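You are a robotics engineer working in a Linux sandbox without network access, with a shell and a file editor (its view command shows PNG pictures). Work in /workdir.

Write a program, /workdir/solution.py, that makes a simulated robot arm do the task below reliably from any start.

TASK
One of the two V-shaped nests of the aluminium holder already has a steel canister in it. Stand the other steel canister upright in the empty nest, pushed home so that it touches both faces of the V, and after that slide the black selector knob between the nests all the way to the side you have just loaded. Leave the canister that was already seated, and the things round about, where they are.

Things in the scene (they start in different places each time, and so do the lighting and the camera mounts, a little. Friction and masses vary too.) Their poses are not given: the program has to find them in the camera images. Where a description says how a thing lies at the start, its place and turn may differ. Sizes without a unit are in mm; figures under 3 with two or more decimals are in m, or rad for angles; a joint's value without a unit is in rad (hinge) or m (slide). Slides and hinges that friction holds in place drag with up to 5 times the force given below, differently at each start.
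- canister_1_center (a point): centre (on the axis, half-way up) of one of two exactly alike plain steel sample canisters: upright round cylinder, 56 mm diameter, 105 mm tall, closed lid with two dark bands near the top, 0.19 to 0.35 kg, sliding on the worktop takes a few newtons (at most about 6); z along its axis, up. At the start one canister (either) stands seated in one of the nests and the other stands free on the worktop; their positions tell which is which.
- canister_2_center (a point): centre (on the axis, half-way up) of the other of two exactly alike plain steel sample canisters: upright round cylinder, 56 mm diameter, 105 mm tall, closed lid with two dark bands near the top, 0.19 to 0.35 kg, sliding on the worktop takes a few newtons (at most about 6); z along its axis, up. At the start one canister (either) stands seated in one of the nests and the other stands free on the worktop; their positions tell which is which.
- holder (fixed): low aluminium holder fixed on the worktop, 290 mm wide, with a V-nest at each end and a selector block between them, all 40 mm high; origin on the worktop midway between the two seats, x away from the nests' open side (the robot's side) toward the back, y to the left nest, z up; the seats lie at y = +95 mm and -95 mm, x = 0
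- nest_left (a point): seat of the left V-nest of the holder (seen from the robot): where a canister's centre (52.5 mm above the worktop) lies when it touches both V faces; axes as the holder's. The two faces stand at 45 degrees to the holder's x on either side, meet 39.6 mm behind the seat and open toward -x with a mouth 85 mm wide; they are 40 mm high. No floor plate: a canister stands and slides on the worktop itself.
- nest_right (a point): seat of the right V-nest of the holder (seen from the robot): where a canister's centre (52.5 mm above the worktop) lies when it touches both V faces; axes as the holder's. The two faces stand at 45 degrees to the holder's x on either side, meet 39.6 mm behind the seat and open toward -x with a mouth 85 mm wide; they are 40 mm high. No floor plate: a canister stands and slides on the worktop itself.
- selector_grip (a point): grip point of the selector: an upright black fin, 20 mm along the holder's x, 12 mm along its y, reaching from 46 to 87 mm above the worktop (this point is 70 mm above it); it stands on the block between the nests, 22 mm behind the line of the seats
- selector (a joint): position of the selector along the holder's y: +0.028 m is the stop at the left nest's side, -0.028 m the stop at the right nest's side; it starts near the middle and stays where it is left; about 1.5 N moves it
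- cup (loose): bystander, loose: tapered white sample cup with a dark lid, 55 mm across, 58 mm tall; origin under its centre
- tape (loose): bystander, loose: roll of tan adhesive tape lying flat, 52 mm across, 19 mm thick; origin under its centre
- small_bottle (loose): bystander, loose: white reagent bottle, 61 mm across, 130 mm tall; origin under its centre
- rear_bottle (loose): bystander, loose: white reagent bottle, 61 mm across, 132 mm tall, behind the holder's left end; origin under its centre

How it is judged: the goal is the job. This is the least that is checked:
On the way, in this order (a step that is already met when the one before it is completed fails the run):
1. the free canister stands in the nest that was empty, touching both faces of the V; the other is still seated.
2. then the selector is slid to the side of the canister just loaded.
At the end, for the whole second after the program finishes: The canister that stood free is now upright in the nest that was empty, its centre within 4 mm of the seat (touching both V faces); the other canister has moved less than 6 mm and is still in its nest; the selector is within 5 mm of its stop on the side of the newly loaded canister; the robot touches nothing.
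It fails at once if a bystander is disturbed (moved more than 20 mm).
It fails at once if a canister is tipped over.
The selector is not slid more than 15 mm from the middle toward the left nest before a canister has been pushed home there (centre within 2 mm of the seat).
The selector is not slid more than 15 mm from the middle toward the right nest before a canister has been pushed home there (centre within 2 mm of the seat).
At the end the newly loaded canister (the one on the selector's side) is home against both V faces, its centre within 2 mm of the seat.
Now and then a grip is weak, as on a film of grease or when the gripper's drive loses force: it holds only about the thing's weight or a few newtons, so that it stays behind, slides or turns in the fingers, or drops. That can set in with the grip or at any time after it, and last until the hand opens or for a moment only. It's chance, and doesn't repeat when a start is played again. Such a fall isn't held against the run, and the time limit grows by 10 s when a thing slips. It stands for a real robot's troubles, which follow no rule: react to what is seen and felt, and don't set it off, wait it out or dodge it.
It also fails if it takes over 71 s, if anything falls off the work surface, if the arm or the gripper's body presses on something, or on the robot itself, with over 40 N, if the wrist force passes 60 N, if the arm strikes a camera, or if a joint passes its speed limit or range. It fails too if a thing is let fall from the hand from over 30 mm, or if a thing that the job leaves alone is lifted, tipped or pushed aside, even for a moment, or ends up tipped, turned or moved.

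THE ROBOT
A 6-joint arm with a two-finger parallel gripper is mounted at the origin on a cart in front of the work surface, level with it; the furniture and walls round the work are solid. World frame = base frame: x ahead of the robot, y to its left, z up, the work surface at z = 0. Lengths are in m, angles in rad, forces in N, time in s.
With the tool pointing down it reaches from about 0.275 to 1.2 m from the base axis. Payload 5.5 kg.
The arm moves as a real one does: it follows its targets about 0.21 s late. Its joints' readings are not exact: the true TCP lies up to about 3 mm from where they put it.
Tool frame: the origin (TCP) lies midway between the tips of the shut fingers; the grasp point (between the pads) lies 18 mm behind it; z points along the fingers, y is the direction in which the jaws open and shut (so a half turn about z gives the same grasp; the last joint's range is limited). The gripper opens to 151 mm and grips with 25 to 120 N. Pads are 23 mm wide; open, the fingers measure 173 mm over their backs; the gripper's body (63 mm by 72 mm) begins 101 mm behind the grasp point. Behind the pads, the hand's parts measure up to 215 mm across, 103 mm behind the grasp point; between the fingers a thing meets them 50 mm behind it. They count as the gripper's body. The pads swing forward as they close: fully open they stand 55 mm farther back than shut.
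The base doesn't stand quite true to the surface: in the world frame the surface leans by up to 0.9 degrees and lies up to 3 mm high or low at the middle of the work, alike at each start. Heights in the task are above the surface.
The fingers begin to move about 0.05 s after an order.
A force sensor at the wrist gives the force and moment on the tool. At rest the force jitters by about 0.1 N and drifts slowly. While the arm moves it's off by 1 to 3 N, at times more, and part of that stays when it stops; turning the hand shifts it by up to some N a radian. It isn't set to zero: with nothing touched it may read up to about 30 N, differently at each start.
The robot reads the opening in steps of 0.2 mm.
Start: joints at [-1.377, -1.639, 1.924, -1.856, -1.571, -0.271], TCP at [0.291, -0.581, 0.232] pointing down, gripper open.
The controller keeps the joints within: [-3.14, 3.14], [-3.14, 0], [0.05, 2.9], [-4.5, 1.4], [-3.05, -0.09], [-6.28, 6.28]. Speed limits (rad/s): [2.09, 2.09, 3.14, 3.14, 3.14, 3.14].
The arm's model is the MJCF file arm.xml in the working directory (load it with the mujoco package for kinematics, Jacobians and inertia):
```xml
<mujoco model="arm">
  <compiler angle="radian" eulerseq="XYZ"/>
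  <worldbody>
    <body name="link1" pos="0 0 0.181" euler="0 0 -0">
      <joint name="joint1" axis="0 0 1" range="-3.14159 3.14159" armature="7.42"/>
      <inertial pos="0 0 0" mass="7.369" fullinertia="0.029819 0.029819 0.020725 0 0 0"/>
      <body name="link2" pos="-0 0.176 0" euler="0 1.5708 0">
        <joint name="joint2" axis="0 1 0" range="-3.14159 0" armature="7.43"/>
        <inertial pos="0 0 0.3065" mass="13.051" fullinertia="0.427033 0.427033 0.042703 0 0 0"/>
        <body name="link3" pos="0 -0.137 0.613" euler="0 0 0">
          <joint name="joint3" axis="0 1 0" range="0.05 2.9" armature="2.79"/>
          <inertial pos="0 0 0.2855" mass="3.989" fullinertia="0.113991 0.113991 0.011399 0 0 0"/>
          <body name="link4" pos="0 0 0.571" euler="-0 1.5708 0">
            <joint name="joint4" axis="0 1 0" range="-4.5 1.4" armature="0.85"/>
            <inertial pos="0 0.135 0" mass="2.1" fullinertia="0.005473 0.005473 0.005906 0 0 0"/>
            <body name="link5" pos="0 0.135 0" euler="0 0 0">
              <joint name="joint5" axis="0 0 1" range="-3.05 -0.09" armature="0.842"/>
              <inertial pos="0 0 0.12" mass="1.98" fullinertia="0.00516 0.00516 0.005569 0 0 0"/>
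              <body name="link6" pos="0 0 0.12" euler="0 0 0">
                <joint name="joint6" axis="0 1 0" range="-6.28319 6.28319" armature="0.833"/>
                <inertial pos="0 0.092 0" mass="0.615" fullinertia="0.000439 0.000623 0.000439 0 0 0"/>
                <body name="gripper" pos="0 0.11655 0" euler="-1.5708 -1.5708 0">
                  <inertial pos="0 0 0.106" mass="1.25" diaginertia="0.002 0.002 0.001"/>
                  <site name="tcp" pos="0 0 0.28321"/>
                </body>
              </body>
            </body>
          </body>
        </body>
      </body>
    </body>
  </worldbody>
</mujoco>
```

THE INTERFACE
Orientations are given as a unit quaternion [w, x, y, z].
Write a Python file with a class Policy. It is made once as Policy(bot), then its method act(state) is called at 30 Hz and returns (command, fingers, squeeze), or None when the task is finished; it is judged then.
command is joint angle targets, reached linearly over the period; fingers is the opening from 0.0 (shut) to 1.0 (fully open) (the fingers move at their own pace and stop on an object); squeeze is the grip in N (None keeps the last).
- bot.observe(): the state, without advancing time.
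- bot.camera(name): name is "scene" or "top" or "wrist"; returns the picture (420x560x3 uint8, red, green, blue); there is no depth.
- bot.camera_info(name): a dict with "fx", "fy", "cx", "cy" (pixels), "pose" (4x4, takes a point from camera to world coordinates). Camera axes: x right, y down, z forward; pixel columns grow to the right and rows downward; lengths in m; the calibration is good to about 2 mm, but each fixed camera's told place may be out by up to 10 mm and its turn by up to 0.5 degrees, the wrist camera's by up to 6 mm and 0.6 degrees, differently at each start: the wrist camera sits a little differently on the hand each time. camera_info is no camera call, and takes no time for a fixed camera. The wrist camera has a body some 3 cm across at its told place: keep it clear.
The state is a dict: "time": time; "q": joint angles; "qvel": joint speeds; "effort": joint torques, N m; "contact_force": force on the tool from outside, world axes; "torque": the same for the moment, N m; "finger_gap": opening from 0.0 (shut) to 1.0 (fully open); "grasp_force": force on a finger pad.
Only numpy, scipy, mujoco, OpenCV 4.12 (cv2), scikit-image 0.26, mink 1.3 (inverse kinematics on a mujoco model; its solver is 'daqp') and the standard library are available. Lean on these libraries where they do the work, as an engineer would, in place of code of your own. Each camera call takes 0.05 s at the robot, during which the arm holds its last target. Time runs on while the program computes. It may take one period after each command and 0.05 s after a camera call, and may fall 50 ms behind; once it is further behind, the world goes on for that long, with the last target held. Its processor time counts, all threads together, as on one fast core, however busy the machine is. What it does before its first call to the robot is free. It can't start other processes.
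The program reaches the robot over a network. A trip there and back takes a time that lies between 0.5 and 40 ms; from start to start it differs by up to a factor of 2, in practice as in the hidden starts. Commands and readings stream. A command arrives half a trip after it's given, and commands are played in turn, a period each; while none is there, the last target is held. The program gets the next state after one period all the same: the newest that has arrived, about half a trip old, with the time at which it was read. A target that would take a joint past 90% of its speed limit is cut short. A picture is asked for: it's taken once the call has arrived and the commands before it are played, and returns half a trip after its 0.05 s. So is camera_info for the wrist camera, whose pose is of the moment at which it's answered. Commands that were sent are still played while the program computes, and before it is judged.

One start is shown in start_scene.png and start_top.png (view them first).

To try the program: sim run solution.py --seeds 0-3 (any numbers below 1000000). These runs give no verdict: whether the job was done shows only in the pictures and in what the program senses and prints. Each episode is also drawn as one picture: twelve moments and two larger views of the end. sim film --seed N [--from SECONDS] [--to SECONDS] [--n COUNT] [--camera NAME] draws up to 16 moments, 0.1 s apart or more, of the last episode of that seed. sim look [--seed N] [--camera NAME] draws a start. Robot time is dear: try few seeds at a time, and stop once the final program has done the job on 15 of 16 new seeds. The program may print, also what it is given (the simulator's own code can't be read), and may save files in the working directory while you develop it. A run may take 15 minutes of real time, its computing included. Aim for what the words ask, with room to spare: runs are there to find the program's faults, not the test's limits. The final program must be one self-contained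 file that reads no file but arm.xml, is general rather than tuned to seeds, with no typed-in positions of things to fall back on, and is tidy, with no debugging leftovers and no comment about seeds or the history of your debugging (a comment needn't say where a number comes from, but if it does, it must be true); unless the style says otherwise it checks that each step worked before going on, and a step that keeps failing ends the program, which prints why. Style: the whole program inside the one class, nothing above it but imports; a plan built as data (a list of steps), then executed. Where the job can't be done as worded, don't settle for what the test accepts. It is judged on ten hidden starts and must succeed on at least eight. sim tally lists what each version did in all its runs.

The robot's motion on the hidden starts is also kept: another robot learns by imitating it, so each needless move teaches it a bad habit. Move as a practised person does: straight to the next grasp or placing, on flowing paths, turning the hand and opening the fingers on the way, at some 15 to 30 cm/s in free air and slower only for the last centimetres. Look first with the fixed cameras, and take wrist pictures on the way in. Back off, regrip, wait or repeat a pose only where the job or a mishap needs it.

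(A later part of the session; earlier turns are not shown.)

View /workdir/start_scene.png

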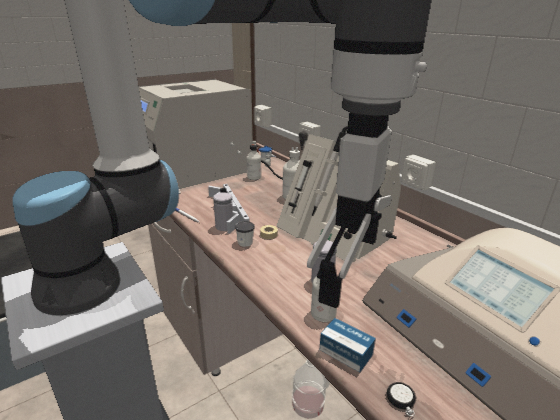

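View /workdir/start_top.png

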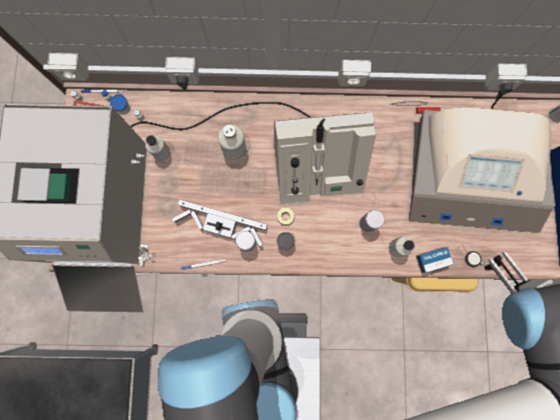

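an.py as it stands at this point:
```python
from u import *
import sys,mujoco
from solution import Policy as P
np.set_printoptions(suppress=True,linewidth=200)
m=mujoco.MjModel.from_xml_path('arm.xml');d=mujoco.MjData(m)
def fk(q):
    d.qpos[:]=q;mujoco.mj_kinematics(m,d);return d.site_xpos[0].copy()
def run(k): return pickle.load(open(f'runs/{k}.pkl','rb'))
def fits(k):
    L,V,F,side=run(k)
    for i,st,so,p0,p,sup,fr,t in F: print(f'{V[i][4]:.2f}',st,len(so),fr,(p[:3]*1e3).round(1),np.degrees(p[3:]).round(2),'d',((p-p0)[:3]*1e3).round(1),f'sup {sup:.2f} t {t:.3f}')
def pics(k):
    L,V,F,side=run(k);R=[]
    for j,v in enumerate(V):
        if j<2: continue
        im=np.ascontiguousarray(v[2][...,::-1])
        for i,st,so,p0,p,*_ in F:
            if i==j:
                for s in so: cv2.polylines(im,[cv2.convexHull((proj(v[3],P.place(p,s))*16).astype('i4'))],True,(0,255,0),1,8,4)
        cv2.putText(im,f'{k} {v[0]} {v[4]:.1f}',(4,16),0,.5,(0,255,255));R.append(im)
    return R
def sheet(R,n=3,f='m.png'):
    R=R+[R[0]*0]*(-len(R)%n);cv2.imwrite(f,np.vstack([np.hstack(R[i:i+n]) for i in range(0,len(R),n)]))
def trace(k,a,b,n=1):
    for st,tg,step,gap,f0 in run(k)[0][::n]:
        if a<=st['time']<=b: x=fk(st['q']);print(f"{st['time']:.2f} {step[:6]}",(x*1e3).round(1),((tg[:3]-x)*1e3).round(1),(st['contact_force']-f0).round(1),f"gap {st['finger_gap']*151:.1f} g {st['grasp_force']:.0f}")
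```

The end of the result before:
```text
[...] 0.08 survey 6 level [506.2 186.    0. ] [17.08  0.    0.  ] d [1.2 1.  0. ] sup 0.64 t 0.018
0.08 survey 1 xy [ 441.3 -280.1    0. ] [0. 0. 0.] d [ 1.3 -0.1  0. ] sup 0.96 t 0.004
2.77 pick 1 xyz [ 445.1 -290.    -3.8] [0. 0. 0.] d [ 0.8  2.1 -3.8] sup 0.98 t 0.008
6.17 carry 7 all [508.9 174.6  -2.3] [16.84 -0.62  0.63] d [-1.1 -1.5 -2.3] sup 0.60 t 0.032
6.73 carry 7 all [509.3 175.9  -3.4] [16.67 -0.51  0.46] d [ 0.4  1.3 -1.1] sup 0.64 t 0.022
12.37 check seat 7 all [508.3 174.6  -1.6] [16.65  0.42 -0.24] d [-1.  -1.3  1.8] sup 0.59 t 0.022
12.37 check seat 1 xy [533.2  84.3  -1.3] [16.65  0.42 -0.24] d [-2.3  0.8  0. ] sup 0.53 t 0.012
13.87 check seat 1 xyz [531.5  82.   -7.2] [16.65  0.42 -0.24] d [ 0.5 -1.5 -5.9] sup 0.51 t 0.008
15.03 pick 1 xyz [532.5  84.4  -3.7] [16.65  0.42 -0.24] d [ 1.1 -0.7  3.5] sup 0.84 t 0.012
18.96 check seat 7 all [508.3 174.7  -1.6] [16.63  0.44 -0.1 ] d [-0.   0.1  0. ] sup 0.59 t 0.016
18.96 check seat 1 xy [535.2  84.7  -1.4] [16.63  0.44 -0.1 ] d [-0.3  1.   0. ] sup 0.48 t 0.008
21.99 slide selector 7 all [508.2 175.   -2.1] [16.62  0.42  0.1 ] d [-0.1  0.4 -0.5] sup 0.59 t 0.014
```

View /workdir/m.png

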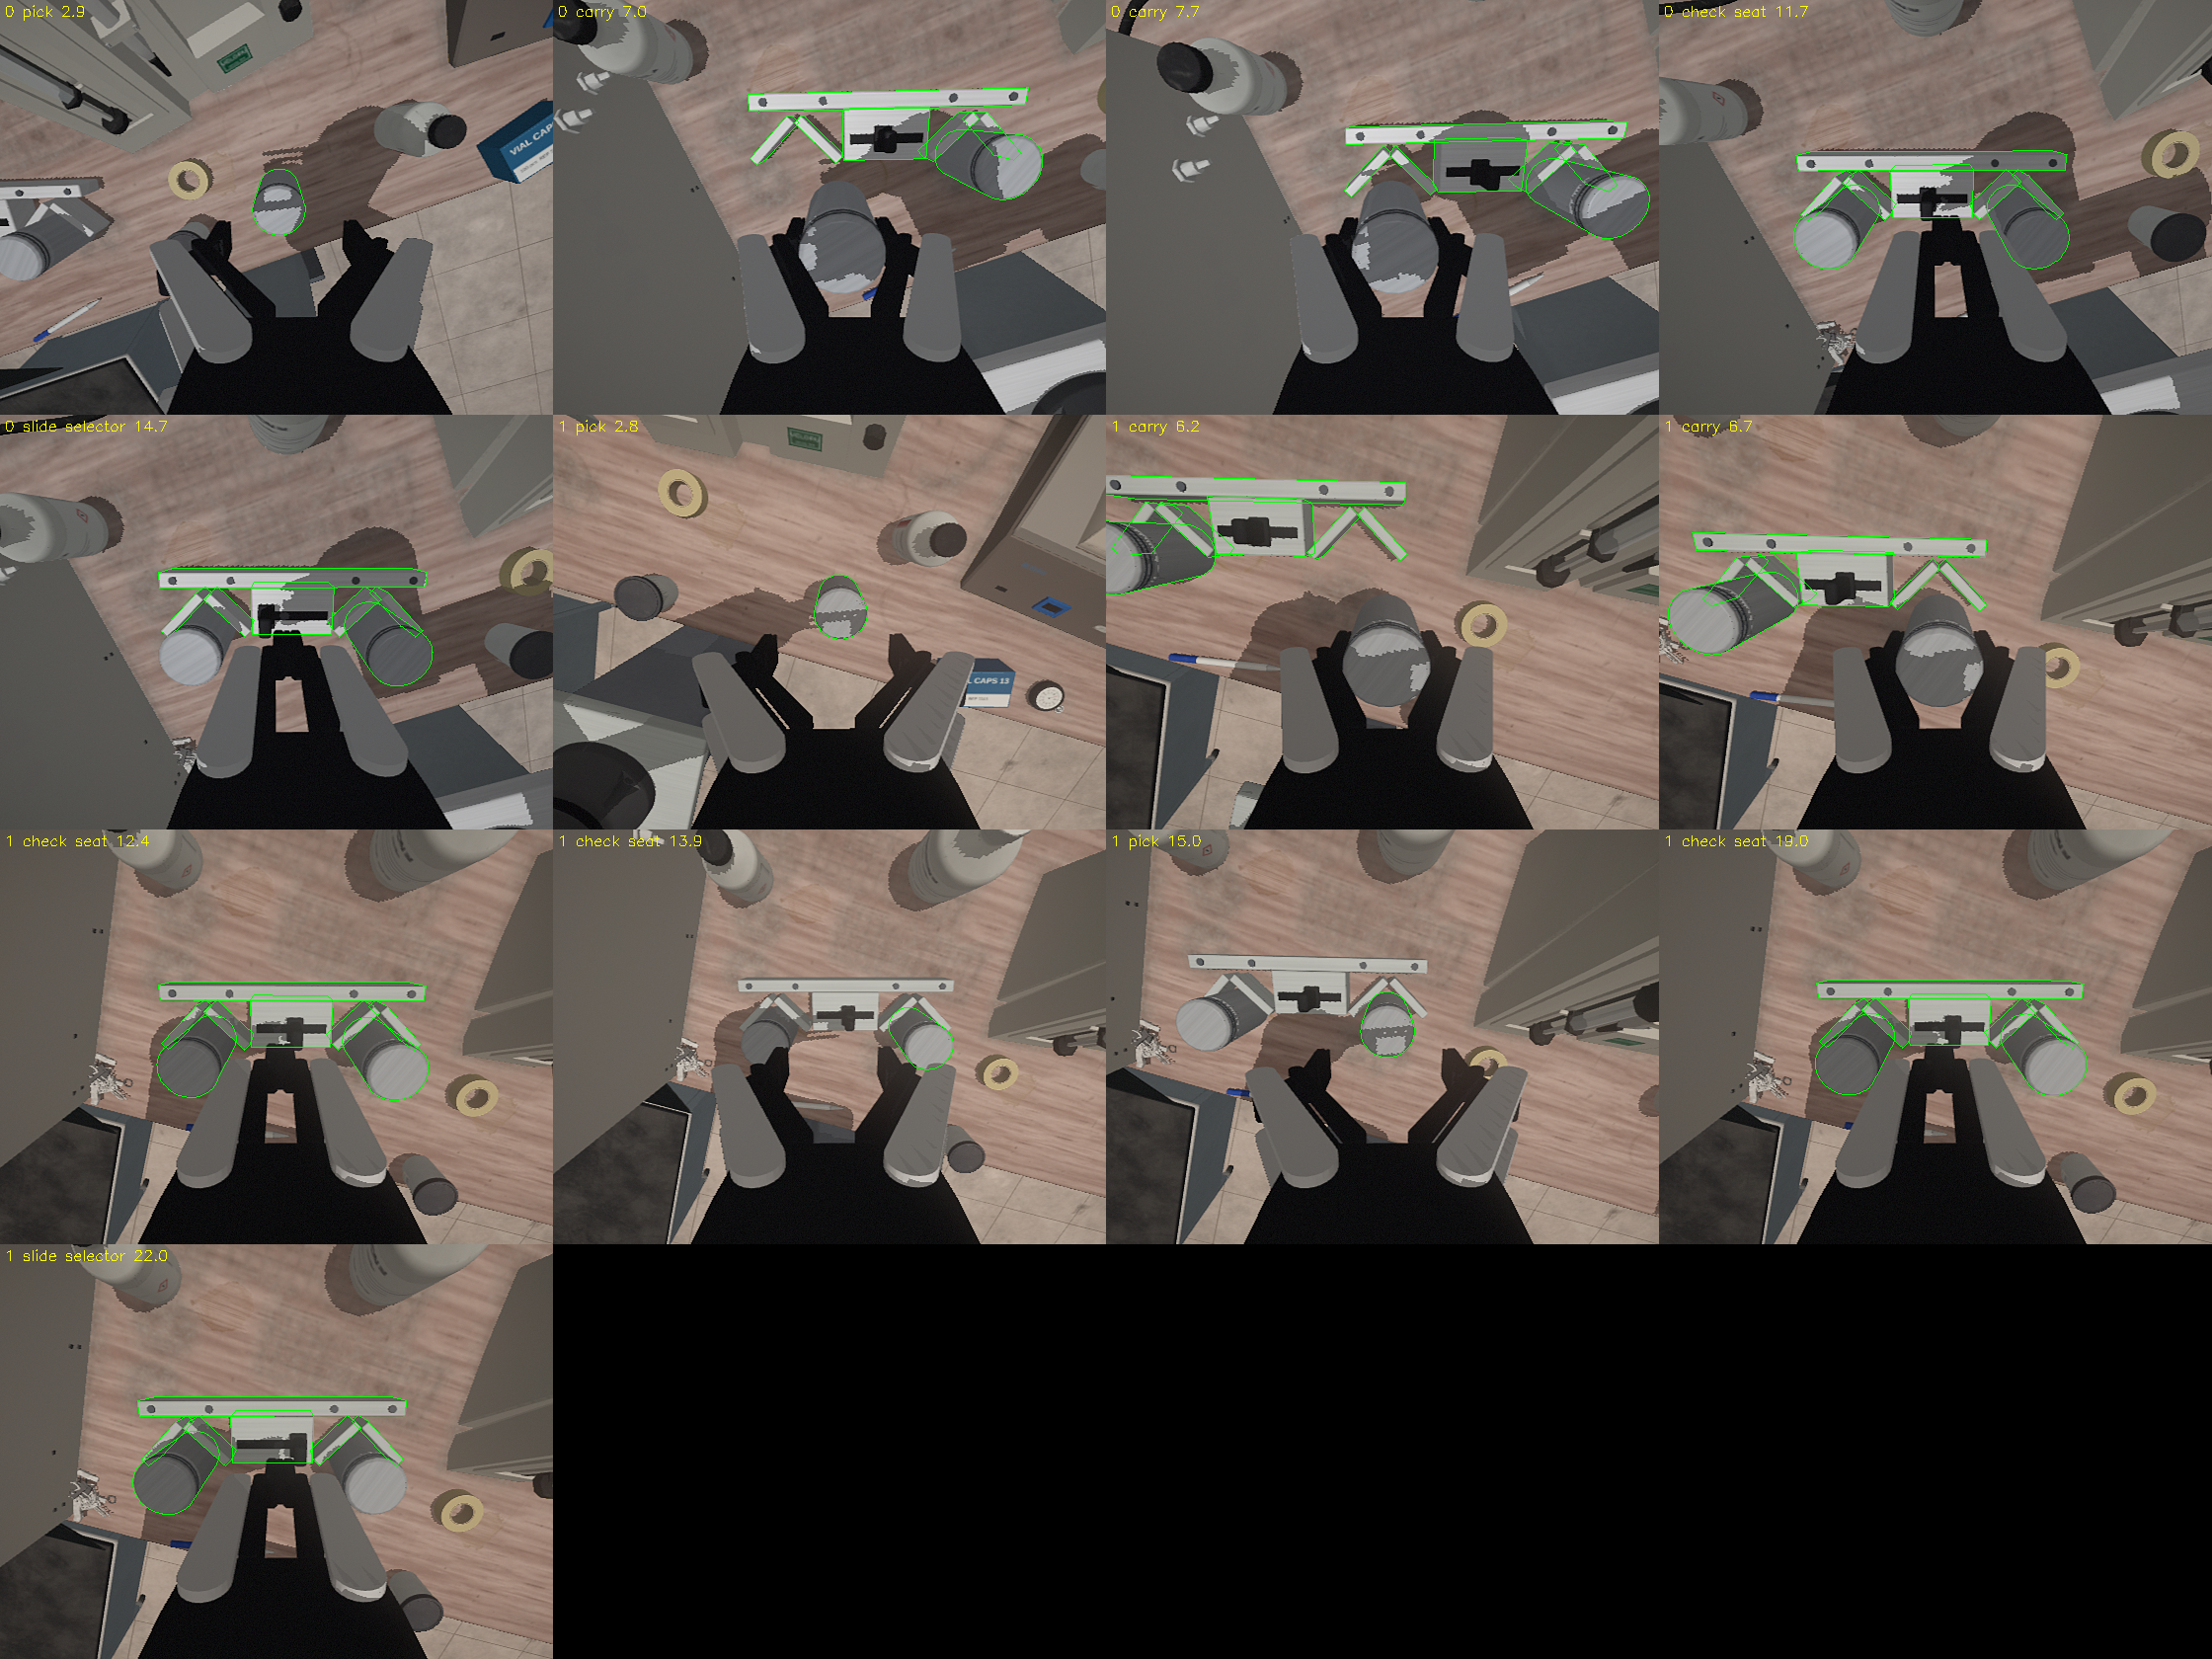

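```bash
cd /workdir; python -c "
from an import *
trace(0,3.5,4.4);print();trace(0,7.9,10.5);print();trace(1,7.2,11.2);print();trace(0,12,14.3,2)"
```

```text
3.52 pick [ 440.5 -188.4   66. ] [ -0.3   0.3 -16.4] [-0.5  0.3 -1.4] gap 86.0 g 0
3.55 pick [ 440.4 -188.3   62.5] [ -0.2   0.2 -12.9] [-0.6 -0.6 -1.4] gap 86.0 g 0
3.58 pick [ 440.4 -188.3   59.6] [ -0.2   0.2 -10. ] [-0.8 -0.3 -0.8] gap 86.0 g 0
3.62 pick [ 440.3 -188.1   57.2] [-0.1  0.1 -7.5] [-1.1 -0.2 -1.4] gap 86.0 g 0
3.65 pick [ 440.2 -188.1   55.2] [ 0.  -0.  -5.6] [-1.2 -0.1 -0.9] gap 86.0 g 0
3.68 pick [ 440.1 -188.    53.8] [ 0.1 -0.  -4.1] [-0.8 -0.  -0.4] gap 86.0 g 0
3.72 pick [ 440.1 -188.    52.7] [ 0.1 -0.  -3.1] [-1.  -0.1 -0.5] gap 86.0 g 0
3.75 pick [ 440.1 -188.    51.9] [ 0.1 -0.1 -2.2] [-0.8 -0.  -0.6] gap 86.0 g 0
3.78 pick [ 440.1 -188.    51.2] [ 0.1 -0.1 -1.6] [-0.8 -0.4 -0.1] gap 86.0 g 0
3.82 pick [ 440.1 -188.    50.8] [ 0.1 -0.  -1.2] [-0.5 -0.  -0.1] gap 86.0 g 0
3.85 pick [ 440.2 -188.    50.5] [ 0.  -0.  -0.8] [-0.7 -0.2 -0.2] gap 83.3 g 0
3.88 pick [ 440.2 -188.1   50.3] [ 0.  -0.  -0.6] [-0.7 -0.3 -0.3] gap 78.3 g 0
3.92 pick [ 440.2 -188.1   50.1] [ 0.  -0.  -0.4] [-0.8 -0.1 -0.5] gap 73.0 g 0
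3.95 pick [ 440.2 -188.1   50. ] [ 0.  -0.  -0.3] [-0.8 -0.  -0.3] gap 67.8 g 0
3.98 pick [ 440.2 -188.1   49.9] [ 0.  -0.  -0.2] [-0.9 -0.1 -0. ] gap 62.4 g 0
4.02 pick [ 440.2 -188.1   49.8] [ 0.   0.  -0.2] [-3.6 -5.   1. ] gap 57.0 g 0
4.05 carry [ 440.6 -188.4   50.2] [-0.4  0.3 -0.5] [ 1.2 -1.5  2.9] gap 54.5 g 52
4.08 carry [ 440.6 -188.5   50.2] [-0.4  0.4 -0.1] [-0.8  0.4  7.5] gap 54.5 g 53
4.12 carry [ 440.6 -188.5   50.2] [-0.4  0.4  0.9] [-1.3  0.9  7.8] gap 54.5 g 53
4.15 carry [ 440.6 -188.5   50.2] [-0.4  0.4  2.7] [-1.6  1.3  8.2] gap 54.5 g 53
4.18 carry [ 440.6 -188.5   50.2] [-0.4  0.4  5.6] [-1.2  0.8  7.1] gap 54.5 g 53
4.22 carry [ 440.6 -188.5   50.2] [-0.4  0.4  9.4] [ 0.2 -0.3  3.9] gap 54.5 g 53
4.25 carry [ 440.5 -188.3   50.3] [-0.3  0.3 14.1] [-0.4 -0.5 -0.8] gap 54.5 g 53
4.28 carry [ 440.2 -188.1   50.5] [-0.   0.  19.2] [-0.9 -0.  -3.2] gap 54.5 g 53
4.32 carry [ 440.  -187.9   51.1] [ 0.2 -0.2 24.2] [-0.9  0.2 -3.4] gap 54.5 g 53
4.35 carry [ 439.9 -187.8   52.3] [ 0.3 -0.3 28.7] [-0.9 -0.4 -3.7] gap 54.5 g 53
4.38 carry [ 439.9 -187.8   54.2] [ 0.3 -0.3 32.5] [-1.5  0.2 -3.6] gap 54.5 g 53

7.91 carry [547.7 283.8  96.4] [ -0.6  -0.1 -28.6] [-0.9  0.7 -0.7] gap 54.5 g 53
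7.94 carry [547.7 283.9  93.5] [ -0.7  -0.1 -29.4] [-1.   0.2 -0.8] gap 54.5 g 53
7.97 carry [547.7 283.8  90.2] [ -0.7  -0.1 -29.5] [-1.2 -0.2 -1.6] gap 54.5 g 53
8.01 carry [547.6 283.8  86.6] [ -0.6  -0.1 -28.9] [-1.1 -0.5 -1.8] gap 54.5 g 53
8.04 carry [547.5 283.8  82.9] [ -0.5  -0.1 -27.7] [-1.   0.1 -2.1] gap 54.5 g 53
8.07 carry [547.4 283.8  79.1] [ -0.4  -0.1 -25.8] [-0.7  0.7 -2.2] gap 54.5 g 53
8.11 carry [547.3 283.8  75.2] [ -0.3  -0.1 -23.5] [-0.9 -0.2 -1.7] gap 54.5 g 53
8.14 carry [547.2 283.7  71.5] [ -0.2  -0.  -20.7] [-1.4 -0.4 -2.2] gap 54.5 g 53
8.18 carry [547.1 283.7  68. ] [ -0.1  -0.  -17.8] [-1.3  0.4 -2.3] gap 54.5 g 53
8.21 carry [547.  283.7  64.7] [  0.    0.  -14.8] [-1.7  0.4 -2.1] gap 54.5 g 53
8.24 carry [546.9 283.7  61.8] [  0.1   0.  -12. ] [-0.8 -0.  -2.3] gap 54.5 g 53
8.28 carry [546.8 283.7  59.2] [ 0.2  0.  -9.4] [-0.6 -0.1 -2.8] gap 54.5 g 53
8.31 seat [546.8 283.7  57. ] [ 0.3  0.1 -7.2] [-1.  -0.4 -2.7] gap 54.5 g 53
8.34 seat [546.7 283.6  55.2] [ 0.3  0.1 -5.4] [-1.1 -0.4 -2. ] gap 54.5 g 53
8.38 seat [546.7 283.6  53.8] [ 0.3  0.1 -4. ] [-0.9 -0.5 -2.8] gap 54.5 g 53
8.41 seat [546.7 283.6  52.7] [ 0.3  0.1 -2.9] [-1.  -0.2 -2.3] gap 54.5 g 53
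8.44 seat [546.7 283.6  51.8] [ 0.3  0.1 -2.1] [-1.2 -0.2 -2.4] gap 54.5 g 53
8.47 seat [546.7 283.6  51.2] [ 0.3  0.1 -1.8] [0. 0. 0.] gap 54.5 g 53
8.51 seat [546.7 283.6  50.8] [ 0.3  0.1 -1.7] [ 0.1  0.5 -0.2] gap 54.5 g 53
8.54 seat [546.7 283.6  50.4] [ 0.3  0.1 -1.7] [ 0.3  0.2 -0.1] gap 54.5 g 53
8.57 seat [546.8 283.7  50.2] [ 0.3  0.1 -1.8] [ 0.2  0.1 -0.1] gap 54.5 g 53
8.61 seat [546.8 283.7  50. ] [ 0.2  0.1 -1.9] [ 0.1 -0.1 -0. ] gap 54.5 g 53
8.64 seat [546.8 283.7  49.8] [ 0.2  0.  -2. ] [ 0.  -0.1  0.1] gap 54.5 g 53
8.68 seat [546.8 283.7  49.6] [ 0.2  0.  -2.1] [ 0.1  0.  -0.1] gap 54.5 g 53
8.71 seat [546.8 283.7  49.3] [ 0.2  0.  -2.2] [ 0.2 -0.1  0.3] gap 54.5 g 53
8.74 seat [546.8 283.7  49.1] [ 0.2  0.  -2.3] [0.2 0.  0.2] gap 54.5 g 53
8.78 seat [546.8 283.7  48.8] [ 0.2  0.  -2.3] [0.7 0.1 0. ] gap 54.5 g 53
8.81 seat [546.8 283.7  48.5] [ 0.2  0.  -2.4] [0.2 0.1 0. ] gap 54.5 g 53
8.84 seat [546.8 283.7  48.2] [ 0.2  0.  -2.4] [0.1 0.2 0. ] gap 54.5 g 53
8.88 seat [546.8 283.7  47.9] [ 0.2  0.  -2.4] [ 0.1  0.  -0.2] gap 54.5 g 53
8.91 seat [546.9 283.7  47.6] [0.1 0.  0.4] [-0.5 -1.2  6.9] gap 54.5 g 53
8.94 seat [547.2 283.7  47.6] [ 0.5 -0.4  0.5] [-2.6 -0.7 13.1] gap 54.5 g 53
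8.97 seat [547.4 283.8  47.5] [ 0.8 -0.9  0.5] [-3.9 -1.2 18.1] gap 54.5 g 54
9.01 seat [547.7 283.8  47.5] [ 1.1 -1.3  0.5] [-4.1 -0.7 19.8] gap 54.5 g 54
9.04 seat [547.7 283.8  47.5] [ 1.7 -1.6  0.5] [-2.8 -0.2 14. ] gap 54.5 g 54
9.07 seat [547.8 283.7  47.6] [ 2.5 -1.8  0.4] [-0.8  0.8  8.3] gap 54.5 g 53
9.11 seat [547.8 283.7  47.6] [ 3.3 -1.9  0.4] [-0.7  1.2  5.4] gap 54.5 g 53
9.14 seat [547.8 283.5  47.7] [ 3.9 -1.8  0.3] [-0.5  1.1  4.1] gap 54.5 g 53
9.18 seat [548.  283.3  47.7] [ 4.3 -1.7  0.3] [-0.7  0.6  3.1] gap 54.5 g 53
9.21 seat [548.3 283.   47.7] [ 4.5 -1.6  0.3] [-0.9  0.1  2.1] gap 54.5 g 53
9.24 seat [548.8 282.8  47.7] [ 4.5 -1.5  0.3] [-0.5  0.3  1.6] gap 54.5 g 53
9.28 seat [549.3 282.5  47.8] [ 4.3 -1.3  0.2] [-0.2  0.4  1.5] gap 54.5 g 53
9.31 seat [549.8 282.3  47.8] [ 4.1 -1.2  0.2] [-0.1 -0.1  0.8] gap 54.5 g 53
9.34 seat [550.4 282.1  47.8] [ 3.8 -1.1  0.2] [0.2 0.4 0.6] gap 54.5 g 53
9.38 seat [551.  281.9  47.8] [ 3.4 -0.9  0.2] [0.2 0.3 0.7] gap 54.5 g 53
9.41 seat [551.5 281.8  47.8] [ 3.1 -0.8  0.2] [-0.2  0.2  0.9] gap 54.5 g 53
9.44 seat [552.  281.6  47.8] [ 2.8 -0.7  0.2] [-0.2  0.3  1. ] gap 54.5 g 53
9.47 seat [552.4 281.5  47.8] [ 2.5 -0.7  0.2] [0.1 0.1 0.6] gap 54.5 g 53
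9.51 seat [552.8 281.4  47.9] [ 2.3 -0.6  0.2] [-0.   0.3  0.3] gap 54.5 g 53
9.54 seat [553.2 281.3  47.9] [ 2.1 -0.6  0.2] [0.1 0.2 0.2] gap 54.5 g 53
9.57 seat [553.5 281.2  47.9] [ 2.  -0.5  0.1] [0.1 0.1 0.5] gap 54.5 g 53
9.61 seat [553.8 281.1  47.9] [ 1.8 -0.5  0.1] [0.3 0.  0.9] gap 54.5 g 53
9.64 seat [554.  281.   47.9] [ 1.8 -0.5  0.1] [ 0.3 -0.1  0.7] gap 54.5 g 53
9.68 seat [554.3 280.9  47.9] [ 1.7 -0.5  0.1] [-0.1 -0.2  0.9] gap 54.5 g 53
9.71 seat [554.5 280.9  47.9] [ 1.7 -0.5  0.1] [-0.1  0.1  0.6] gap 54.5 g 53
9.74 seat [554.7 280.8  47.9] [ 1.6 -0.5  0.1] [-0.4  0.1  0.8] gap 54.5 g 53
9.78 seat [554.9 280.7  47.9] [ 1.6 -0.5  0.1] [-0.9 -0.2  0.8] gap 54.5 g 53
9.81 seat [555.  280.7  47.8] [ 1.6 -0.5  0.2] [-2.7 -0.3  3.3] gap 54.5 g 53
9.84 seat [555.1 280.6  47.8] [ 1.6 -0.5  0.2] [-5.3 -0.2  6.6] gap 54.5 g 53
9.88 seat [555.2 280.6  47.8] [ 1.6 -0.5  0.2] [-7.4 -0.   8.6] gap 54.5 g 53
9.91 seat [555.3 280.5  47.8] [ 1.5 -0.6  0.2] [-9.4 -0.2 10.7] gap 54.5 g 53
9.94 seat [555.3 280.5  47.9] [ 1.5 -0.6  0.2] [-10.9  -0.1  12.6] gap 54.5 g 53
9.97 seat [555.4 280.4  47.9] [ 1.4 -0.6  0.2] [-12.7  -0.2  14.5] gap 54.5 g 53
10.01 seat [555.5 280.4  47.9] [ 1.2 -0.6  0.1] [-13.8  -0.2  15.7] gap 54.5 g 54
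10.04 seat [555.5 280.4  47.9] [ 1.1 -0.6  0.1] [-14.8  -0.1  16.8] gap 54.5 g 54
10.07 seat [555.6 280.3  47.9] [ 1.  -0.7  0.1] [-15.3  -0.   17.5] gap 54.5 g 54
10.11 check  [555.6 280.3  47.9] [ 1.  -0.6  0.1] [-15.4  -0.   17.6] gap 54.5 g 54
10.14 check  [555.6 280.2  47.9] [ 0.9 -0.5  0.1] [-15.2  -0.   17.2] gap 54.5 g 54
10.18 check  [555.6 280.1  47.9] [ 0.9 -0.5  0.1] [-14.5  -0.2  16.7] gap 54.5 g 54
10.21 check  [555.7 280.   47.8] [ 0.9 -0.3  0.2] [-0.4 -0.2  0.2] gap 57.2 g 0
10.24 check  [556.2 279.9  47.9] [ 0.4 -0.2  0.2] [-0.1  0.4  2.6] gap 62.2 g 0
10.28 check  [556.4 279.8  48. ] [ 0.1 -0.2  0.5] [ 0.1 -0.1  2.4] gap 67.6 g 0
10.31 check  [556.6 279.8  48. ] [-0.  -0.1  1.5] [ 0.2 -0.1  2. ] gap 69.9 g 0
10.34 check  [556.6 279.7  48. ] [-0.  -0.1  3.4] [0.1 0.  2.1] gap 70.1 g 0
10.38 check  [556.6 279.7  48. ] [-0.  -0.1  6.4] [0.2 0.1 2.1] gap 70.1 g 0
10.41 check  [556.6 279.7  48.1] [-0.  -0.  10.4] [-0.1  0.2  1.9] gap 70.1 g 0
10.44 check  [556.5 279.7  48.3] [ 0.1 -0.  15.1] [-0.   0.4  1.8] gap 70.1 g 0
10.47 check  [556.4 279.6  48.7] [ 0.1 -0.  20.3] [0.3 0.1 1.5] gap 70.1 g 0

7.20 carry [527.8  82.1  68.1] [  0.1   0.2 -15.9] [-0.2  1.3 -2.7] gap 54.7 g 45
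7.23 carry [527.8  82.2  65.1] [  0.2   0.2 -13.2] [ 0.3  0.6 -3.1] gap 54.7 g 45
7.27 carry [527.7  82.2  62.4] [  0.2   0.1 -10.7] [ 0.3  0.4 -2.7] gap 54.7 g 45
7.30 carry [527.7  82.3  60.1] [ 0.2  0.1 -8.4] [ 0.1  0.4 -3. ] gap 54.7 g 45
7.33 seat [527.6  82.3  58.2] [ 0.3  0.  -6.5] [-0.   0.9 -2.3] gap 54.7 g 45
7.37 seat [527.6  82.3  56.5] [ 0.3  0.  -4.8] [-0.2  0.8 -2.2] gap 54.7 g 45
7.40 seat [527.6  82.3  55.3] [ 0.3 -0.  -3.5] [ 0.3  0.7 -2.5] gap 54.7 g 45
7.43 seat [527.6  82.3  54.3] [ 0.3 -0.  -2.6] [ 0.4  1.1 -2.1] gap 54.7 g 45
7.47 seat [527.6  82.3  53.5] [ 0.3 -0.  -1.8] [ 0.4  0.8 -1.9] gap 54.7 g 45
7.50 seat [527.6  82.4  53. ] [ 0.3 -0.  -1.6] [0. 0. 0.] gap 54.7 g 45
7.53 seat [527.6  82.4  52.6] [ 0.3 -0.  -1.5] [-0.  -0.1 -0.5] gap 54.7 g 45
7.57 seat [527.6  82.4  52.3] [ 0.3 -0.  -1.6] [-0.2 -0.  -0.2] gap 54.7 g 45
7.60 seat [527.7  82.4  52.1] [ 0.3 -0.  -1.7] [ 0.1  0.1 -0. ] gap 54.7 g 45
7.63 seat [527.7  82.4  51.9] [ 0.2 -0.  -1.8] [ 0.   0.1 -0.1] gap 54.7 g 45
7.67 seat [527.7  82.4  51.7] [ 0.2 -0.  -2. ] [ 0.1 -0.4 -0. ] gap 54.7 g 45
7.70 seat [527.7  82.4  51.5] [ 0.2 -0.  -2.1] [ 0.2 -0.2  0.1] gap 54.7 g 45
7.73 seat [527.7  82.4  51.2] [ 0.2 -0.  -2.2] [ 0.1 -0.   0.3] gap 54.7 g 45
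7.77 seat [527.7  82.4  50.9] [ 0.2 -0.  -2.2] [ 0.2 -0.2  0.2] gap 54.7 g 45
7.80 seat [527.7  82.4  50.7] [ 0.2 -0.  -2.3] [-0.1 -0.1  0.5] gap 54.7 g 45
7.83 seat [527.7  82.4  50.4] [ 0.2 -0.  -2.3] [-0.1  0.1  0.2] gap 54.7 g 45
7.87 seat [527.7  82.4  50.1] [ 0.2 -0.  -2.3] [ 0.  -0.   0.1] gap 54.7 g 45
7.90 seat [527.7  82.4  49.7] [ 0.2 -0.  -2.4] [ 0.1 -0.1  0. ] gap 54.7 g 45
7.93 seat [527.7  82.4  49.4] [ 0.2 -0.  -2.4] [ 0.2 -0.1  0.2] gap 54.7 g 45
7.97 seat [527.7  82.4  49.1] [ 0.2 -0.  -2.4] [ 0.5 -0.1  0. ] gap 54.7 g 45
8.00 seat [527.7  82.4  48.8] [ 0.2 -0.  -2.4] [0.1 0.1 0.3] gap 54.7 g 45
8.03 seat [527.7  82.4  48.4] [ 0.2 -0.  -2.4] [ 0.1 -0.  -0. ] gap 54.7 g 45
8.07 seat [527.7  82.4  48.1] [ 0.2 -0.  -2.4] [-0.1  0.3 -0. ] gap 54.7 g 45
8.10 seat [527.7  82.4  47.8] [ 0.2 -0.  -2.4] [-0.  -0.   0.2] gap 54.7 g 45
8.13 seat [527.8  82.4  47.5] [ 0.1 -0.   0.4] [-0.6  1.3  5.6] gap 54.7 g 44
8.17 seat [528.   82.4  47.3] [0.8 0.3 0.6] [-0.6  1.1  6.3] gap 54.7 g 44
8.20 seat [528.1  82.4  47.1] [1.4 0.6 0.8] [-0.7  1.5  6.2] gap 54.7 g 44
8.23 seat [528.1  82.4  46.9] [2.2 0.9 1. ] [-0.6  1.4  5.7] gap 54.7 g 44
8.27 seat [528.1  82.4  46.9] [3.1 1.2 1. ] [-0.3  0.6  3.4] gap 54.7 g 44
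8.30 seat [528.1  82.4  47. ] [4.  1.4 0.9] [-0.1 -0.1  0.6] gap 54.7 g 44
8.33 seat [528.2  82.5  47. ] [4.6 1.5 0.9] [-0.3 -0.1 -0.1] gap 54.7 g 44
8.37 seat [528.5  82.7  47.1] [4.9 1.5 0.8] [-0.5 -0.1  0.2] gap 54.7 g 44
8.40 seat [529.   82.8  47.3] [5.  1.4 0.6] [ 0.1 -0.1  0.1] gap 54.7 g 44
8.43 seat [529.5  83.   47.4] [4.8 1.3 0.5] [ 0.   0.2 -0.1] gap 54.7 g 44
8.47 seat [530.2  83.2  47.5] [4.6 1.2 0.4] [ 0.1 -0.1 -0.2] gap 54.7 g 44
8.50 seat [530.8  83.4  47.6] [4.2 1.1 0.4] [ 0.3  0.  -0.1] gap 54.7 g 44
8.53 seat [531.4  83.6  47.6] [3.8 1.  0.3] [-0.1 -0.  -0.1] gap 54.7 g 44
8.57 seat [532.   83.8  47.6] [3.4 0.9 0.3] [-0.1  0.  -0.3] gap 54.7 g 44
8.60 seat [532.6  83.9  47.7] [3.1 0.8 0.2] [-0.1  0.4 -0.4] gap 54.7 g 44
8.63 seat [533.1  84.1  47.7] [2.7 0.7 0.2] [-0.1  0.2  0. ] gap 54.7 g 44
8.67 seat [533.6  84.2  47.7] [2.5 0.6 0.2] [-0.2  0.2 -0.2] gap 54.7 g 44
8.70 seat [534.   84.3  47.7] [2.2 0.6 0.2] [-0.  -0.  -0.3] gap 54.7 g 44
8.73 seat [534.3  84.4  47.7] [2.1 0.5 0.2] [ 0.3 -0.1 -0.4] gap 54.7 g 44
8.77 seat [534.6  84.5  47.7] [1.9 0.5 0.2] [ 0.3 -0.1 -0.1] gap 54.7 g 44
8.80 seat [534.9  84.6  47.7] [1.8 0.5 0.2] [-0.1 -0.1 -0.2] gap 54.7 g 44
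8.83 seat [535.1  84.6  47.7] [1.8 0.5 0.2] [-0.4 -0.6  0.1] gap 54.7 g 44
8.87 seat [535.4  84.7  47.7] [1.7 0.4 0.2] [-0.6 -0.7  0.1] gap 54.7 g 44
8.90 seat [535.6  84.7  47.7] [1.7 0.4 0.2] [-0.7 -1.   0.2] gap 54.7 g 44
8.93 seat [535.8  84.8  47.7] [1.7 0.4 0.2] [-0.9 -1.1 -0.1] gap 54.7 g 44
8.97 seat [535.9  84.8  47.7] [1.6 0.4 0.2] [-0.7 -1.3  0.2] gap 54.7 g 44
9.00 seat [536.2  84.9  47.7] [1.6 0.4 0.2] [-0.7 -1.3  0.2] gap 54.7 g 44
9.03 seat [536.3  84.9  47.7] [1.6 0.4 0.2] [-1.5 -1.9  1.7] gap 54.7 g 44
9.07 seat [536.5  84.9  47.7] [1.5 0.4 0.2] [-2.  -1.7  2.3] gap 54.7 g 44
9.10 seat [536.7  84.9  47.8] [1.5 0.4 0.1] [-2.2 -2.   2.6] gap 54.7 g 44
9.13 seat [536.9  85.   47.8] [1.4 0.4 0.1] [-2.3 -2.1  2.8] gap 54.7 g 44
9.17 seat [537.1  85.   47.8] [1.4 0.4 0.1] [-2.4 -2.4  3. ] gap 54.7 g 44
9.20 seat [537.3  85.   47.8] [1.4 0.4 0.1] [-2.2 -2.2  3.2] gap 54.7 g 44
9.23 seat [537.4  85.   47.8] [1.3 0.4 0.1] [-2.2 -2.2  3.4] gap 54.7 g 44
9.27 seat [537.6  85.   47.8] [1.3 0.4 0.1] [-2.2 -2.2  3.3] gap 54.7 g 44
9.30 seat [537.8  85.1  47.8] [1.3 0.3 0.1] [-2.3 -2.2  3.5] gap 54.7 g 44
9.33 seat [537.9  85.1  47.8] [1.3 0.3 0.1] [-2.4 -2.4  3.5] gap 54.7 g 44
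9.37 seat [538.1  85.1  47.9] [1.3 0.3 0.1] [-2.3 -2.6  3.5] gap 54.7 g 44
9.40 seat [538.2  85.1  47.9] [1.3 0.3 0.1] [-2.4 -2.5  3.3] gap 54.7 g 44
9.43 seat [538.4  85.1  47.9] [1.3 0.3 0. ] [-2.3 -2.4  3.5] gap 54.7 g 44
9.47 seat [538.5  85.2  47.9] [1.3 0.3 0. ] [-2.4 -2.4  3.5] gap 54.7 g 44
9.50 seat [538.7  85.2  47.9] [1.2 0.3 0. ] [-2.4 -2.5  3.4] gap 54.7 g 44
9.53 seat [538.8  85.2  47.9] [1.2 0.3 0. ] [-2.6 -2.6  3.5] gap 54.7 g 44
9.57 seat [539.   85.2  47.9] [1.2 0.3 0. ] [-2.3 -2.6  3.7] gap 54.7 g 44
9.60 seat [539.1  85.2  47.9] [1.2 0.3 0. ] [-2.3 -2.4  3.8] gap 54.7 g 44
9.63 seat [539.2  85.2  47.9] [1.2 0.3 0. ] [-2.3 -2.4  3.5] gap 54.7 g 44
9.67 seat [539.4  85.2  47.9] [1.2 0.3 0. ] [-2.3 -2.5  3.7] gap 54.7 g 44
9.70 seat [539.5  85.3  47.9] [1.2 0.3 0. ] [-2.6 -2.4  3.9] gap 54.7 g 44
9.73 seat [539.6  85.3  47.9] [1.2 0.3 0. ] [-2.9 -2.3  4.1] gap 54.7 g 44
9.77 seat [539.8  85.3  47.8] [1.3 0.3 0.1] [-3.1 -2.3  4.3] gap 54.7 g 44
9.80 seat [539.9  85.3  47.8] [1.3 0.3 0.1] [-3.6 -2.3  4.3] gap 54.7 g 44
9.83 seat [540.   85.3  47.8] [1.3 0.3 0.1] [-3.4 -2.   4. ] gap 54.7 g 44
9.87 seat [540.1  85.4  47.8] [1.3 0.3 0.1] [-3.6 -2.1  3.9] gap 54.7 g 44
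9.90 seat [540.2  85.4  47.8] [1.3 0.3 0.1] [-3.8 -1.9  3.8] gap 54.7 g 44
9.93 seat [540.3  85.4  47.8] [1.3 0.3 0.1] [-3.5 -1.4  3.7] gap 54.7 g 44
9.97 seat [540.4  85.5  47.8] [1.3 0.3 0.1] [-3.9 -1.6  3.5] gap 54.7 g 44
10.00 seat [540.6  85.5  47.7] [1.3 0.3 0.2] [-3.8 -1.4  3.6] gap 54.7 g 45
10.03 seat [540.7  85.5  47.7] [1.3 0.3 0.2] [-3.8 -1.4  3.6] gap 54.7 g 45
10.07 seat [540.8  85.6  47.7] [1.3 0.3 0.2] [-3.8 -1.2  3.5] gap 54.7 g 45
10.10 seat [540.9  85.6  47.7] [1.3 0.3 0.2] [-3.9 -1.1  3.4] gap 54.7 g 45
10.13 seat [541.   85.6  47.7] [1.3 0.3 0.2] [-4.  -1.2  3.7] gap 54.7 g 45
10.17 seat [541.1  85.6  47.7] [1.3 0.3 0.2] [-4.  -1.   3.8] gap 54.7 g 45
10.20 seat [541.2  85.7  47.7] [1.3 0.3 0.2] [-3.8 -1.2  3.7] gap 54.7 g 45
10.23 seat [541.4  85.7  47.7] [1.3 0.3 0.2] [-3.9 -1.1  3.6] gap 54.7 g 45
10.27 seat [541.5  85.7  47.7] [1.3 0.3 0.2] [-3.7 -1.   3.4] gap 54.7 g 45
10.30 seat [541.6  85.8  47.7] [1.3 0.3 0.2] [-3.8 -1.1  3.4] gap 54.7 g 45
10.33 seat [541.7  85.8  47.7] [1.3 0.3 0.2] [-3.8 -1.   3.2] gap 54.7 g 45
10.37 seat [541.8  85.9  47.7] [1.3 0.3 0.2] [-3.9 -1.   3.3] gap 54.7 g 45
10.40 seat [541.9  85.9  47.7] [1.3 0.3 0.2] [-3.7 -0.8  3.3] gap 54.7 g 45
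10.43 seat [542.   85.9  47.7] [1.3 0.3 0.2] [-3.8 -0.9  3.6] gap 54.7 g 45
10.47 seat [542.1  86.   47.7] [1.3 0.3 0.2] [-3.8 -0.9  3.2] gap 54.7 g 45
10.50 seat [542.3  86.   47.7] [1.3 0.3 0.2] [-3.8 -0.8  3.3] gap 54.7 g 45
10.53 seat [542.4  86.   47.7] [1.3 0.3 0.2] [-3.7 -0.9  3.1] gap 54.7 g 45
10.57 seat [542.5  86.1  47.7] [1.3 0.3 0.2] [-3.8 -0.7  3.1] gap 54.7 g 45
10.60 seat [542.6  86.1  47.7] [1.3 0.3 0.2] [-3.5 -0.9  3.2] gap 54.7 g 45
10.63 seat [542.7  86.2  47.7] [1.3 0.3 0.2] [-3.7 -0.7  3. ] gap 54.7 g 45
10.67 seat [542.9  86.2  47.7] [1.3 0.3 0.2] [-3.8 -0.7  3.3] gap 54.7 g 45
10.70 seat [543.   86.2  47.7] [1.4 0.3 0.2] [-3.7 -0.8  3.4] gap 54.7 g 45
10.73 check  [543.1  86.3  47.7] [1.2 0.3 0.2] [-3.8 -0.9  3.2] gap 54.7 g 45
10.77 check  [543.2  86.3  47.7] [1.1 0.2 0.2] [-3.7 -0.9  3.1] gap 54.7 g 45
10.80 check  [543.3  86.4  47.7] [1.  0.2 0.2] [-3.9 -0.8  3.1] gap 54.7 g 45
10.83 check  [543.5  86.4  47.7] [0.8 0.1 0.2] [-0.1  0.2  1.8] gap 58.7 g 0
10.87 check  [543.8  86.5  47.8] [0.5 0.1 0.2] [-0.1  0.1  2. ] gap 63.8 g 0
10.90 check  [544.   86.5  47.9] [0.3 0.1 0.5] [0.3 0.  2.2] gap 68.8 g 0
10.93 check  [544.1  86.5  47.9] [0.2 0.1 1.4] [ 0.  -0.1  1.9] gap 69.9 g 0
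10.97 check  [544.2  86.5  47.9] [0.1 0.1 3.3] [0.1 0.  1.9] gap 70.1 g 0
11.00 check  [544.2  86.5  47.9] [0.1 0.  6.1] [ 0.1 -0.2  1.7] gap 70.1 g 0
11.03 check  [544.2  86.5  48. ] [0.1 0.  9.8] [0.1 0.1 1.8] gap 70.1 g 0
11.07 check  [544.2  86.6  48.2] [ 0.2  0.  14.3] [-0.1  0.1  1.6] gap 70.1 g 0
11.10 check  [544.1  86.6  48.7] [ 0.2  0.  19.1] [-0.1 -0.1  1.3] gap 70.1 g 0
11.13 check  [544.1  86.6  49.6] [ 0.2 -0.  23.8] [-0.   0.1  0.9] gap 70.1 g 0
11.17 check  [544.1  86.6  51. ] [ 0.2 -0.  28. ] [ 0.1 -0.2  0.8] gap 70.1 g 0
11.20 check  [544.   86.6  53.1] [ 0.3 -0.  31.6] [-0.1  0.1  0.9] gap 70.1 g 0

12.05 slide  [536.1 160.9 117.3] [  0.5   1.4 -22.9] [0.1 1.6 0.2] gap 0.0 g 0
12.12 slide  [536.2 161.  113.7] [  0.6   1.9 -28.4] [0.5 1.3 0.9] gap 0.0 g 0
12.18 slide  [536.5 161.3 108. ] [  0.7   2.2 -31.3] [0.5 1.4 0.8] gap 0.0 g 0
12.25 slide  [536.7 161.8 100.9] [  0.7   2.3 -30.9] [0.3 2.2 0.3] gap 0.0 g 0
12.32 slide  [536.9 162.4  92.9] [  0.6   2.  -26.8] [ 0.5  1.7 -0.3] gap 0.0 g 0
12.38 slide  [537.1 162.9  84.9] [  0.5   1.7 -20.3] [-0.   2.  -0.8] gap -0.0 g 0
12.45 slide  [537.2 163.5  77.8] [  0.8   2.2 -13.5] [-0.6  1.7 -0.2] gap 0.0 g 0
12.52 slide  [537.3 163.9  72.4] [ 1.6  4.3 -8.1] [ 0.1  2.1 -1.1] gap 0.0 g 0
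12.58 slide  [537.4 164.4  68.8] [ 2.8  7.4 -4.5] [ 0.3  1.6 -0.8] gap 0.0 g 0
12.65 slide  [537.7 165.4  66.7] [ 4.  10.6 -2.3] [ 0.2  1.3 -0.3] gap 0.0 g 0
12.72 slide  [538.4 167.1  65.6] [ 4.8 13.  -1.2] [-0.1  0.9 -0.6] gap 0.0 g 0
12.78 slide  [539.4 169.7  65. ] [ 5.3 14.6 -0.6] [-0.2  1.3 -0.1] gap 0.0 g 0
12.85 slide  [540.6 172.9  64.7] [ 5.5 15.4 -0.3] [-1.8 -1.5  2.6] gap -0.0 g 1
12.92 slide  [541.9 176.5  64.6] [ 5.3 15.  -0.2] [-2.1 -1.4  2.4] gap -0.0 g 2
12.98 slide  [543.3 180.3  64.5] [ 4.5 12.8 -0.1] [-2.  -1.4  2.9] gap -0.0 g 2
13.05 slide  [544.7 184.1  64.5] [ 3.3  9.5 -0.1] [-1.9 -1.1  2.7] gap -0.0 g 2
13.12 slide  [545.9 187.4  64.5] [ 2.3  6.5 -0.1] [-2.2 -0.3  2.7] gap -0.0 g 2
13.18 slide  [546.7 189.9  64.4] [ 1.6  4.5 -0. ] [-2.  -0.3  2.8] gap -0.0 g 1
13.25 slide  [547.3 191.5  64.4] [ 1.2  3.4 -0. ] [-2.  -0.6  2.7] gap -0.0 g 1
13.32 slide  [547.7 192.6  64.4] [ 1.   2.8 -0. ] [-1.9 -1.1  2.6] gap -0.0 g 1
13.38 slide  [548.  193.4  64.4] [ 0.9  2.5 -0. ] [-2.  -0.7  2.5] gap -0.0 g 1
13.45 slide  [548.2 194.1  64.4] [ 0.8  2.3 -0. ] [-2.3 -0.5  3. ] gap -0.0 g 1
13.52 slide  [548.4 194.5  64.4] [ 0.9  2.5 -0. ] [-5.1 -5.4  6.3] gap -0.0 g 4
13.58 slide  [548.5 194.7  64.4] [ 0.9  2.7 -0. ] [-7.5 -9.5  9. ] gap 0.0 g 7
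13.65 slide  [548.6 194.9  64.4] [ 0.7  2.1 -0. ] [ -9.9 -13.3  11.4] gap 0.0 g 9
13.72 slide  [548.6 195.1  64.4] [-0.   0.1  0. ] [-12.  -16.9  13.9] gap 0.0 g 11
13.78 slide  [548.7 195.2  64.4] [-0.9 -2.4  0.1] [-13.1 -18.6  15.5] gap 0.0 g 12
13.85 slide  [548.7 195.   64.4] [-1.2 -3.1  1.5] [-11.5 -15.9  13.6] gap 0.0 g 10
13.92 slide  [548.4 194.5  64.4] [-1.1 -2.7  6.3] [-6.5 -7.9  7. ] gap 0.0 g 6
13.98 slide  [548.1 193.9  64.6] [-0.7 -2.1 15. ] [-0.   0.7 -1. ] gap -0.0 g 0
14.05 slide  [547.7 193.2  65.9] [-0.4 -1.5 25. ] [-0.1  1.8 -1.1] gap -0.0 g 0
14.12 slide  [547.4 192.6  69.2] [-0.  -0.8 33.4] [ 0.4  1.3 -1.2] gap -0.0 g 0
14.18 slide  [547.3 192.2  75.2] [ 0.1 -0.4 37.8] [-0.   1.8 -1.1] gap 0.0 g 0
14.25 slide  [547.3 192.   83.5] [ 0.  -0.2 36.5] [ 0.5  1.3 -1.1] gap 0.0 g 0
```

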